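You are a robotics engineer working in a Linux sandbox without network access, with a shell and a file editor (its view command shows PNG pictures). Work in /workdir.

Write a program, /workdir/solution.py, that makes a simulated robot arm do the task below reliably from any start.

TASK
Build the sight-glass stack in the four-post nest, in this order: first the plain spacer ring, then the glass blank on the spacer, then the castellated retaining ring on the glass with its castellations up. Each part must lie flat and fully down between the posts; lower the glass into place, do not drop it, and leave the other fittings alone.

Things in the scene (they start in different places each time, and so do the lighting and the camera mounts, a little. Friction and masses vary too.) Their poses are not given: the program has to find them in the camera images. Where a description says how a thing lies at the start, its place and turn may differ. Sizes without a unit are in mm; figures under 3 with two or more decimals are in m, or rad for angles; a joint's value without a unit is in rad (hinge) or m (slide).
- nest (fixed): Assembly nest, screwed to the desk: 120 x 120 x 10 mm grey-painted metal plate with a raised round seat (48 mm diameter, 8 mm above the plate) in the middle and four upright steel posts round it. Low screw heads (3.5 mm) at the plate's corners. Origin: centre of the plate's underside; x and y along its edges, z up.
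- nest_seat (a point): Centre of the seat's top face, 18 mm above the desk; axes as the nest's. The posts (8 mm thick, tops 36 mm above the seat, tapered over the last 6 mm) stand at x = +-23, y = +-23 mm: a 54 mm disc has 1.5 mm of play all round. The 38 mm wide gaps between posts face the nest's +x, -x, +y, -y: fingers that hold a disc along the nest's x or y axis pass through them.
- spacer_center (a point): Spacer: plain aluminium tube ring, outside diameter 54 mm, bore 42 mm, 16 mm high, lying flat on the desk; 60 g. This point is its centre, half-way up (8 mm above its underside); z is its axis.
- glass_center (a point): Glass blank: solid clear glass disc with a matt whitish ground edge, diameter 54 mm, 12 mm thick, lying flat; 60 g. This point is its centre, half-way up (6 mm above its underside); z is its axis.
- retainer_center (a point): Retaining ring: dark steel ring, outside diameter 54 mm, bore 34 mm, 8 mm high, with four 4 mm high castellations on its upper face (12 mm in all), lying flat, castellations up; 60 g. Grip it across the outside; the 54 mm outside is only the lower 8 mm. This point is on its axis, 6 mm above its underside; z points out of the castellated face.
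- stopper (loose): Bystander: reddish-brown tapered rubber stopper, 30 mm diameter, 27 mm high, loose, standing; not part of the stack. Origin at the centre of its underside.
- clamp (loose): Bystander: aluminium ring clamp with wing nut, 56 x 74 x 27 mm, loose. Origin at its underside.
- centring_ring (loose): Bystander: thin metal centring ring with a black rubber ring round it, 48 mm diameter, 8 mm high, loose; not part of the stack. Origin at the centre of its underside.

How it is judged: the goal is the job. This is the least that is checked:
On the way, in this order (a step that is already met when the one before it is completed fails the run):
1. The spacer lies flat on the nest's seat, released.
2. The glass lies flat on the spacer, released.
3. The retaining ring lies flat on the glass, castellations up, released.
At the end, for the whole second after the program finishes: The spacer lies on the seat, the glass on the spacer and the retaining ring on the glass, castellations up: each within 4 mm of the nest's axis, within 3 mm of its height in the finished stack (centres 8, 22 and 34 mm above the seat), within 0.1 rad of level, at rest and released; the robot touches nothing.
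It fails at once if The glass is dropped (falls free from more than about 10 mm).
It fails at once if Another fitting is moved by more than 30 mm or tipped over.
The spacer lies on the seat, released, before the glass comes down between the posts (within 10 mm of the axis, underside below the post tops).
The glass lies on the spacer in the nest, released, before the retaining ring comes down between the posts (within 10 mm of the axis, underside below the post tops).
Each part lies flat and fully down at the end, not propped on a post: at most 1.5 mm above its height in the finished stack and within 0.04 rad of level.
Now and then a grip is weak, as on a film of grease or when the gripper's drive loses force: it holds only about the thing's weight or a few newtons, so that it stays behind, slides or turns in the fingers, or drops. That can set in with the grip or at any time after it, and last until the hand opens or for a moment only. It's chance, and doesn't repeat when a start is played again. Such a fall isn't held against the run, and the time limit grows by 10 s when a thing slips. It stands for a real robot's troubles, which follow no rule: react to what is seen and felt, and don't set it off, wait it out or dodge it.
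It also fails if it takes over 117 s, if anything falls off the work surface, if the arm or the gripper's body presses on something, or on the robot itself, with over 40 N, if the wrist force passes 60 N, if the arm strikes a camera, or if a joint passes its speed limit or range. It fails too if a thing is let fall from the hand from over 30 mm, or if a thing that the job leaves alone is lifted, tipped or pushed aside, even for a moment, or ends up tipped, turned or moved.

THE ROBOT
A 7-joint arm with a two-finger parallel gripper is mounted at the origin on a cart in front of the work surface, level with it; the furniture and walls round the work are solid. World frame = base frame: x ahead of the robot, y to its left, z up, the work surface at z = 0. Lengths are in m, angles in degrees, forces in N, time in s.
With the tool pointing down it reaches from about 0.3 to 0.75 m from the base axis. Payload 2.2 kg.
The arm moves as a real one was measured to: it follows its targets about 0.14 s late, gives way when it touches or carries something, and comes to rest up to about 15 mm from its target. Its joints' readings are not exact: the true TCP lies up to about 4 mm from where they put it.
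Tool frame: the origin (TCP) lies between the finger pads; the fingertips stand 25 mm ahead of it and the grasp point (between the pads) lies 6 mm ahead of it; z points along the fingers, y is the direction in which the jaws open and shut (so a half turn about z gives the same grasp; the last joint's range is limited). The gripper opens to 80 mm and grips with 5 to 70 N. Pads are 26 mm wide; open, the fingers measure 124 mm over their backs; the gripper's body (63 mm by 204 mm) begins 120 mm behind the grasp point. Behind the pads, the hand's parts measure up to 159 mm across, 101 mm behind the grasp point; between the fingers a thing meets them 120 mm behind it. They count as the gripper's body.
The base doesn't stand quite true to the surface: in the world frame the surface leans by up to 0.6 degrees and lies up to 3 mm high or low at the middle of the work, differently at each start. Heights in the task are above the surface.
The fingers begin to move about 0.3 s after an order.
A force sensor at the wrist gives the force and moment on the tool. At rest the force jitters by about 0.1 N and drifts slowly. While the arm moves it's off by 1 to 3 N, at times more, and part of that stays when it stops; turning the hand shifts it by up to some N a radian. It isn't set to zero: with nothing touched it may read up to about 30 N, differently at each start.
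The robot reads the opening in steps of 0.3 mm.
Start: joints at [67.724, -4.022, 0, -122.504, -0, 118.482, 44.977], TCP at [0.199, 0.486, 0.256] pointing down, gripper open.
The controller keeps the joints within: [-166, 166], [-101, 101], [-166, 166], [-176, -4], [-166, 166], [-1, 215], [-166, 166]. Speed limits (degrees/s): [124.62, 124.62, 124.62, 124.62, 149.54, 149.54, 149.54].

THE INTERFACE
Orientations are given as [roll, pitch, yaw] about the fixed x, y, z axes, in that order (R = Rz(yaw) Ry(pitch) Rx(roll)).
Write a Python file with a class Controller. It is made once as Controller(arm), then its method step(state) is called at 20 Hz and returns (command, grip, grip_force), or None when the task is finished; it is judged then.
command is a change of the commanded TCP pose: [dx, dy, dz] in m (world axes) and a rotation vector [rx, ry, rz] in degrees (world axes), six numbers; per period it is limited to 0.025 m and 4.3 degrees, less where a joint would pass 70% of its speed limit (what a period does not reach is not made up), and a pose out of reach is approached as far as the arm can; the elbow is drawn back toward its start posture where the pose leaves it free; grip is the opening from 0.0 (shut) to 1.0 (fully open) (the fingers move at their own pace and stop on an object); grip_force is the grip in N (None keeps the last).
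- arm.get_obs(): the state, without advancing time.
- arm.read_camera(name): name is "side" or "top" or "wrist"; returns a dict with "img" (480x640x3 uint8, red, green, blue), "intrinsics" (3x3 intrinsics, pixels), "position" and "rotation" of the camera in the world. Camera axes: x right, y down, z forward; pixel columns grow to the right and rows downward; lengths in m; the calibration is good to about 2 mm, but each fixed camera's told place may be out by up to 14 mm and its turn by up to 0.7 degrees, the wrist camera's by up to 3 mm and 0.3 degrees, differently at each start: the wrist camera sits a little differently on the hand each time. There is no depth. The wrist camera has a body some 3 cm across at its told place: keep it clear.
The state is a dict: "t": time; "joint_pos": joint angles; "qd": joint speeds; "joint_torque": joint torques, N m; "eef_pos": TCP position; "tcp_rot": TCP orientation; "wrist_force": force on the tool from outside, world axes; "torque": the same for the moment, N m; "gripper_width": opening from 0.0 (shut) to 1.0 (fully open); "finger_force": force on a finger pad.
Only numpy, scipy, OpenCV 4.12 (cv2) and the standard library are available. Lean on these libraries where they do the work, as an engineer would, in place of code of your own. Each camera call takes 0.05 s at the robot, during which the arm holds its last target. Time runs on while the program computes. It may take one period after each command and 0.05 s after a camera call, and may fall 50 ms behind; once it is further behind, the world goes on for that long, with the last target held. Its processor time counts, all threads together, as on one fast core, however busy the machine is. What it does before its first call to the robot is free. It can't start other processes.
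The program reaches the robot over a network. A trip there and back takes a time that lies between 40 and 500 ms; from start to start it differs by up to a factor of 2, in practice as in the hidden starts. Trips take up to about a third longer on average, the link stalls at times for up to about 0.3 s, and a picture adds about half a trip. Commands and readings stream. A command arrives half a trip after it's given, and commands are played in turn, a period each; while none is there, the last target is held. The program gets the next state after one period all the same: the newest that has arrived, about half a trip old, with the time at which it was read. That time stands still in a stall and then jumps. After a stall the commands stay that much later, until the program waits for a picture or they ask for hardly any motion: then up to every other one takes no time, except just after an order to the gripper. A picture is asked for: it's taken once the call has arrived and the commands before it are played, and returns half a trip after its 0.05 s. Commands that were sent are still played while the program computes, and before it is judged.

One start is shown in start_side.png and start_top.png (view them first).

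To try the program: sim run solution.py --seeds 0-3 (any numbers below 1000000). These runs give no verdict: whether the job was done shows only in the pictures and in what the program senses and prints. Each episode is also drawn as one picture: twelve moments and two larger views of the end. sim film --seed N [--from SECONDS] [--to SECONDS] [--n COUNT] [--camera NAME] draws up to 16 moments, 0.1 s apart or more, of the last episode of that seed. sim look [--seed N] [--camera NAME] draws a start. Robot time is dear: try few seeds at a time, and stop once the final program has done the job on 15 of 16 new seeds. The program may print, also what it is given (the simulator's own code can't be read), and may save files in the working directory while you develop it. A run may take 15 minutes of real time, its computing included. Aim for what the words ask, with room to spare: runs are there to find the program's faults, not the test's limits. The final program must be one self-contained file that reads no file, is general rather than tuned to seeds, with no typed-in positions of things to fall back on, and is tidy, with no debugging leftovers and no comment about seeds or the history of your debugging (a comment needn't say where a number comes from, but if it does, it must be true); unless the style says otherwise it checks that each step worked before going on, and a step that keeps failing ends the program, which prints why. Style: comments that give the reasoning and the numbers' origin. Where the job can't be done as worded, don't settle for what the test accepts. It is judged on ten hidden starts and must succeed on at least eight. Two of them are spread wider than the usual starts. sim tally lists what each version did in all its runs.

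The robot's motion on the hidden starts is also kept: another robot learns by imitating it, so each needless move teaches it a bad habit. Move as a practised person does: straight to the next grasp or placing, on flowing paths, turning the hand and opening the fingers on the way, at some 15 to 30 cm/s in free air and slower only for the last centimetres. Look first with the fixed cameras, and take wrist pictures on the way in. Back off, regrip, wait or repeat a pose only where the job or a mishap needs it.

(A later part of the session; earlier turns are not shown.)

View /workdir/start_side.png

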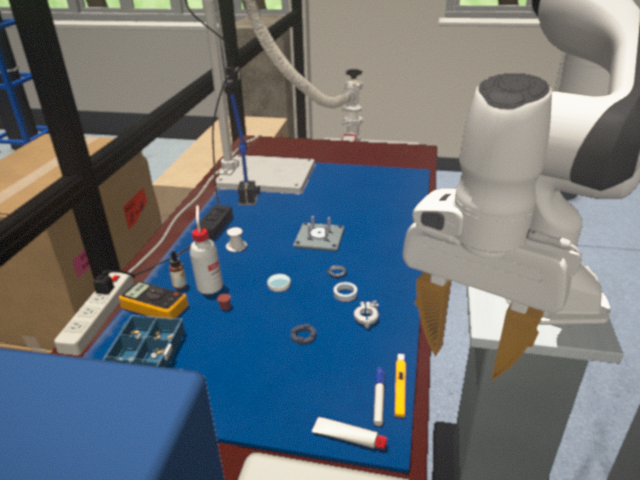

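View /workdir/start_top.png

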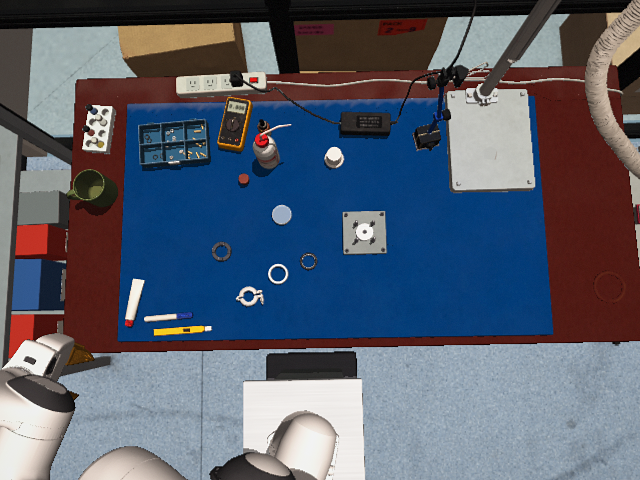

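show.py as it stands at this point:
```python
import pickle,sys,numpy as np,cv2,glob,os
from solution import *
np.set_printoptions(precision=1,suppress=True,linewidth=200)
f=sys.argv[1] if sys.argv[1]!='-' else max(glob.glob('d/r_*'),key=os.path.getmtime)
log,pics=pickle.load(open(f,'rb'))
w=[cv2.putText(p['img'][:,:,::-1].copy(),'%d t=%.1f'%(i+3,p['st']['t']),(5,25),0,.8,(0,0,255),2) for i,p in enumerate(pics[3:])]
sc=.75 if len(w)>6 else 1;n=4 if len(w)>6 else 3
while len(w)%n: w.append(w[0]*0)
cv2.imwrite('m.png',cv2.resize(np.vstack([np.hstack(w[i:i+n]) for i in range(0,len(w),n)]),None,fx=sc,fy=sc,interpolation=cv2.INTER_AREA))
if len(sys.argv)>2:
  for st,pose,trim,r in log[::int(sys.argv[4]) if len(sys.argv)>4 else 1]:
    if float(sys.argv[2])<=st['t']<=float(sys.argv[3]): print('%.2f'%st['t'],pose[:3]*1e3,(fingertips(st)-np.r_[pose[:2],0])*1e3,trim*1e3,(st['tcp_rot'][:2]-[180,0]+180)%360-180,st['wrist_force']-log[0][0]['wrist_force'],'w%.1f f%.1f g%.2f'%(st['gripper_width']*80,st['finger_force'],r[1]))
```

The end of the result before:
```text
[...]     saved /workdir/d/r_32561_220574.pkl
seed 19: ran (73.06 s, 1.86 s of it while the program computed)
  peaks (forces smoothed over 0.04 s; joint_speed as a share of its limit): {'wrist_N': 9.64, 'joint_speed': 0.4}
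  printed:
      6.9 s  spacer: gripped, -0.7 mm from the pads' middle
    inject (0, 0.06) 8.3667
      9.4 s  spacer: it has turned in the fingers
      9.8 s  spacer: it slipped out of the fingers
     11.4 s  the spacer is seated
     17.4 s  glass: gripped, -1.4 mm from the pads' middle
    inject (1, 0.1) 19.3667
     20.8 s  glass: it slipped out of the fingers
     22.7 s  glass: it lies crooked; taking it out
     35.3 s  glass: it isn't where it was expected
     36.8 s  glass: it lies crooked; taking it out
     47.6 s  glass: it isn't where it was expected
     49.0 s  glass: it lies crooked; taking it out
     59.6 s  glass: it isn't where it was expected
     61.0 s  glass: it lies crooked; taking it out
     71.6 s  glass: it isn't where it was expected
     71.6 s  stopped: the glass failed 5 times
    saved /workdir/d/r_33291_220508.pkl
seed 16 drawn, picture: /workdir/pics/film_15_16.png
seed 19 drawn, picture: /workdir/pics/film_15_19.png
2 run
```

```bash
cd /workdir; python3 show.py d/r_32561_220574.pkl; cp m.png m2.png; python3 show.py d/r_33291_220508.pkl 26 35 4
```

View /workdir/m2.png

View /workdir/m.png

```text
26.08 [ 419.2 -182.4   36.3] [-0.9  0.7 36.6] [0. 0.] [ 0. -0.] [ 0.3 -0.   0.1] w80.1 f0.0 g1.00
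26.30 [ 419.2 -182.4   36.3] [-0.9  0.7 36.4] [0. 0.] [ 0. -0.] [0.5 0.1 0.1] w80.1 f0.0 g1.00
26.50 [ 419.2 -182.4   36.4] [-0.8  0.8 36.4] [0. 0.] [ 0. -0.] [ 0.5 -0.1  0.1] w80.1 f0.0 g1.00
26.70 [ 419.2 -182.4   36.4] [-0.8  0.8 36.4] [0. 0.] [ 0.  -0.1] [ 0.6  0.1 -0.1] w80.1 f0.0 g0.00
26.91 [ 419.2 -182.4   36.4] [-0.8  0.9 36.4] [0. 0.] [ 0.  -0.1] [ 0.5  0.1 -0.1] w80.1 f0.0 g0.00
27.12 [ 419.2 -182.4   36.4] [-0.8  0.9 36.4] [0. 0.] [ 0.  -0.1] [ 0.4 -0.2 -0.1] w80.1 f0.0 g0.00
27.31 [ 419.2 -182.4   36.4] [-0.8  0.9 36.4] [0. 0.] [ 0.  -0.1] [ 0.6 -0.   0.2] w75.9 f0.0 g0.00
27.52 [ 419.2 -182.4   36.4] [-0.8  1.  36.3] [0. 0.] [ 0.  -0.1] [ 0.4 -0.  -0.1] w56.0 f0.0 g0.00
27.62 [ 419.2 -182.4   36.4] [-0.7  0.9 36.4] [0. 0.] [ 0.  -0.1] [ 0.4  0.1 -0.1] w47.8 f30.0 g0.00
27.92 [ 419.2 -182.4   44.6] [-0.7  1.  36.4] [0. 0.] [ 0.  -0.1] [ 0.5 -0.2  0.1] w47.8 f30.0 g0.00
28.05 [ 419.2 -182.4   73.3] [-0.7  1.  36.4] [0. 0.] [ 0.  -0.1] [ 0.5 -0.2  0.1] w47.8 f30.0 g0.00
28.32 [ 419.4 -181.7   87.6] [-0.8  0.3 36.4] [0. 0.] [ 0.  -0.1] [ 0.4 -0.2 -0.1] w47.8 f30.0 g0.00
28.51 [ 423.2 -165.5   87.7] [ -6.5 -15.1  40.9] [0. 0.] [0.4 0. ] [-0.   0.5 -2.1] w47.8 f30.0 g0.00
28.72 [ 433.4 -122.2   87.7] [-14.2 -59.4  69.2] [0. 0.] [0.6 0. ] [ 0.8 -1.2 -0.8] w47.8 f30.0 g0.00
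28.90 [446.1 -68.8  87.7] [ -24.8 -112.    89.6] [0. 0.] [ 0.  -0.2] [0.1 0.9 0.4] w47.8 f30.0 g0.00
29.07 [458.7 -15.3  87.7] [ -35.  -152.5   91.2] [0. 0.] [ 0.  -0.1] [ 0.6 -1.2 -0.4] w47.8 f30.0 g0.00
29.32 [471.3  38.2  87.7] [ -36.6 -155.5   86.6] [0. 0.] [ 0.3 -0.1] [-0.1  1.2  0.3] w47.8 f30.0 g0.00
29.50 [483.9  91.6  87.7] [ -38.2 -156.9   86.4] [0. 0.] [ 0.2 -0. ] [ 0.1  0.3 -1.6] w47.8 f30.0 g0.00
29.72 [496.5 145.1  87.7] [ -39.  -152.3   88.5] [0. 0.] [-0.1 -0.1] [ 1.3 -1.9  0. ] w47.8 f30.0 g0.00
29.90 [509.1 198.6  87.7] [ -41.7 -157.5   89.6] [0. 0.] [ 0.  -0.2] [ 1.  -0.9 -3.1] w47.8 f30.0 g0.00
30.12 [521.6 251.3  87.7] [ -41.5 -154.4   90. ] [0. 0.] [-0.2 -0. ] [ 0.4 -2.  -0. ] w47.8 f30.0 g0.00
30.31 [530.4 288.6  86.4] [ -39.  -141.5   90.1] [0. 0.] [-0.2 -0. ] [ 0.7  1.3 -2.9] w47.8 f30.0 g0.00
30.52 [532.8 298.7  67.8] [-28.9 -96.9  90.3] [0. 0.] [-0.2 -0. ] [ 0.  -0.7 -1.5] w47.8 f30.0 g0.00
30.72 [532.8 298.8  53.8] [-17.4 -45.6  90.2] [0. 0.] [-0.2 -0.1] [-0.3  0.1 -0.3] w47.8 f30.0 g0.00
30.91 [532.8 298.8  50.3] [-8.  -8.7 86.5] [0. 0.] [-0.  -0.3] [ 0.5  1.1 -0. ] w47.8 f30.0 g0.00
31.09 [532.8 298.8  45. ] [-3.7  1.4 69.8] [0. 0.] [ 0.1 -0.3] [ 0.2  1.2 -1.5] w47.8 f30.0 g0.00
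31.31 [532.8 298.8  36.6] [-3.2 -1.1 49. ] [0.8 0.3] [ 0.4 -0. ] [ 0.3  0.3 -1.8] w50.0 f8.0 g0.00
31.49 [532.8 298.8  26.6] [-2.6 -1.8 45.8] [2.2 1.2] [0.4 0. ] [ 0.5 -0.1 -0.9] w50.0 f8.0 g0.00
31.71 [532.8 298.8  16.6] [-1.9 -1.4 43.6] [2.2 1.6] [ 0.2 -0. ] [ 0.5 -0.  -0.6] w50.0 f8.0 g0.00
31.88 [532.8 298.8   9.2] [-1.6 -1.  37.6] [2.2 1.6] [ 0.2 -0.1] [ 0.1  0.6 -0.6] w50.0 f8.0 g0.00
32.09 [532.8 298.8   4.9] [-0.3 -0.2 26. ] [2.2 1.6] [ 0.2 -0. ] [-0.3  0.2 -0.4] w50.0 f8.0 g0.00
32.23 [532.8 298.8   0.9] [ 0.4  0.5 18.8] [2.2 1.6] [ 0.2 -0. ] [ 0.6 -0.6 -0.4] w50.0 f8.0 g0.00
32.52 [532.8 298.8  -2.1] [1.7 1.8 9. ] [2.2 1.6] [ 0.2 -0.1] [-0.6 -0.1  2.5] w50.0 f8.0 g0.00
32.67 [532.8 298.8  -4.1] [2.2 1.9 8.8] [2.2 1.6] [ 0.1 -0.2] [-0.7 -0.1  3. ] w50.0 f8.0 g0.00
32.89 [532.8 298.8  -6.1] [2.8 2.7 7.8] [2.2 1.6] [-0.  -0.3] [-1.3 -0.   5. ] w50.0 f8.0 g0.00
33.11 [532.8 298.8   7.5] [3.3 3.  7.1] [2.2 1.6] [-0.1 -0.4] [-0.9  0.3  6.1] w50.0 f8.0 g0.90
33.31 [532.8 298.8   7.5] [3.6 3.3 6.4] [2.2 1.6] [-0.1 -0.4] [-1.1 -0.2  5.9] w50.2 f8.0 g0.90
33.51 [532.8 298.8   7.5] [4.6 3.9 6.4] [2.2 1.6] [-0.2 -0.6] [0.5 0.2 1.1] w50.2 f8.0 g0.90
33.66 [532.8 298.8  15.2] [5.  3.6 6.5] [1.4 1. ] [-0.1 -0.6] [0.  0.  1.1] w50.2 f8.0 g0.90
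33.92 [532.8 298.8  47.9] [5.1 3.3 6.3] [0.9 0.7] [-0.1 -0.6] [0.4 0.1 0.4] w65.8 f0.0 g0.90
34.09 [532.8 298.8  75.3] [5.2 3.1 6.2] [0.6 0.4] [-0.1 -0.6] [ 0.4  0.2 -0.4] w71.9 f0.0 g0.90
34.28 [532.8 298.8  78.6] [ 3.1  1.2 10.4] [0.4 0.3] [ 0.1 -0.1] [-0.2  1.  -1.2] w71.9 f0.0 g0.90
34.48 [532.8 298.8  65.2] [ 1.6 -0.1 38.1] [0.3 0.2] [0.3 0.2] [-0.4  0.2 -0.3] w71.9 f0.0 g0.90
34.72 [532.8 298.8  51.8] [ 1.7  0.3 78.3] [0.2 0.1] [ 0.1 -0.1] [-0.9 -0.3  1. ] w71.9 f0.0 g0.90
```

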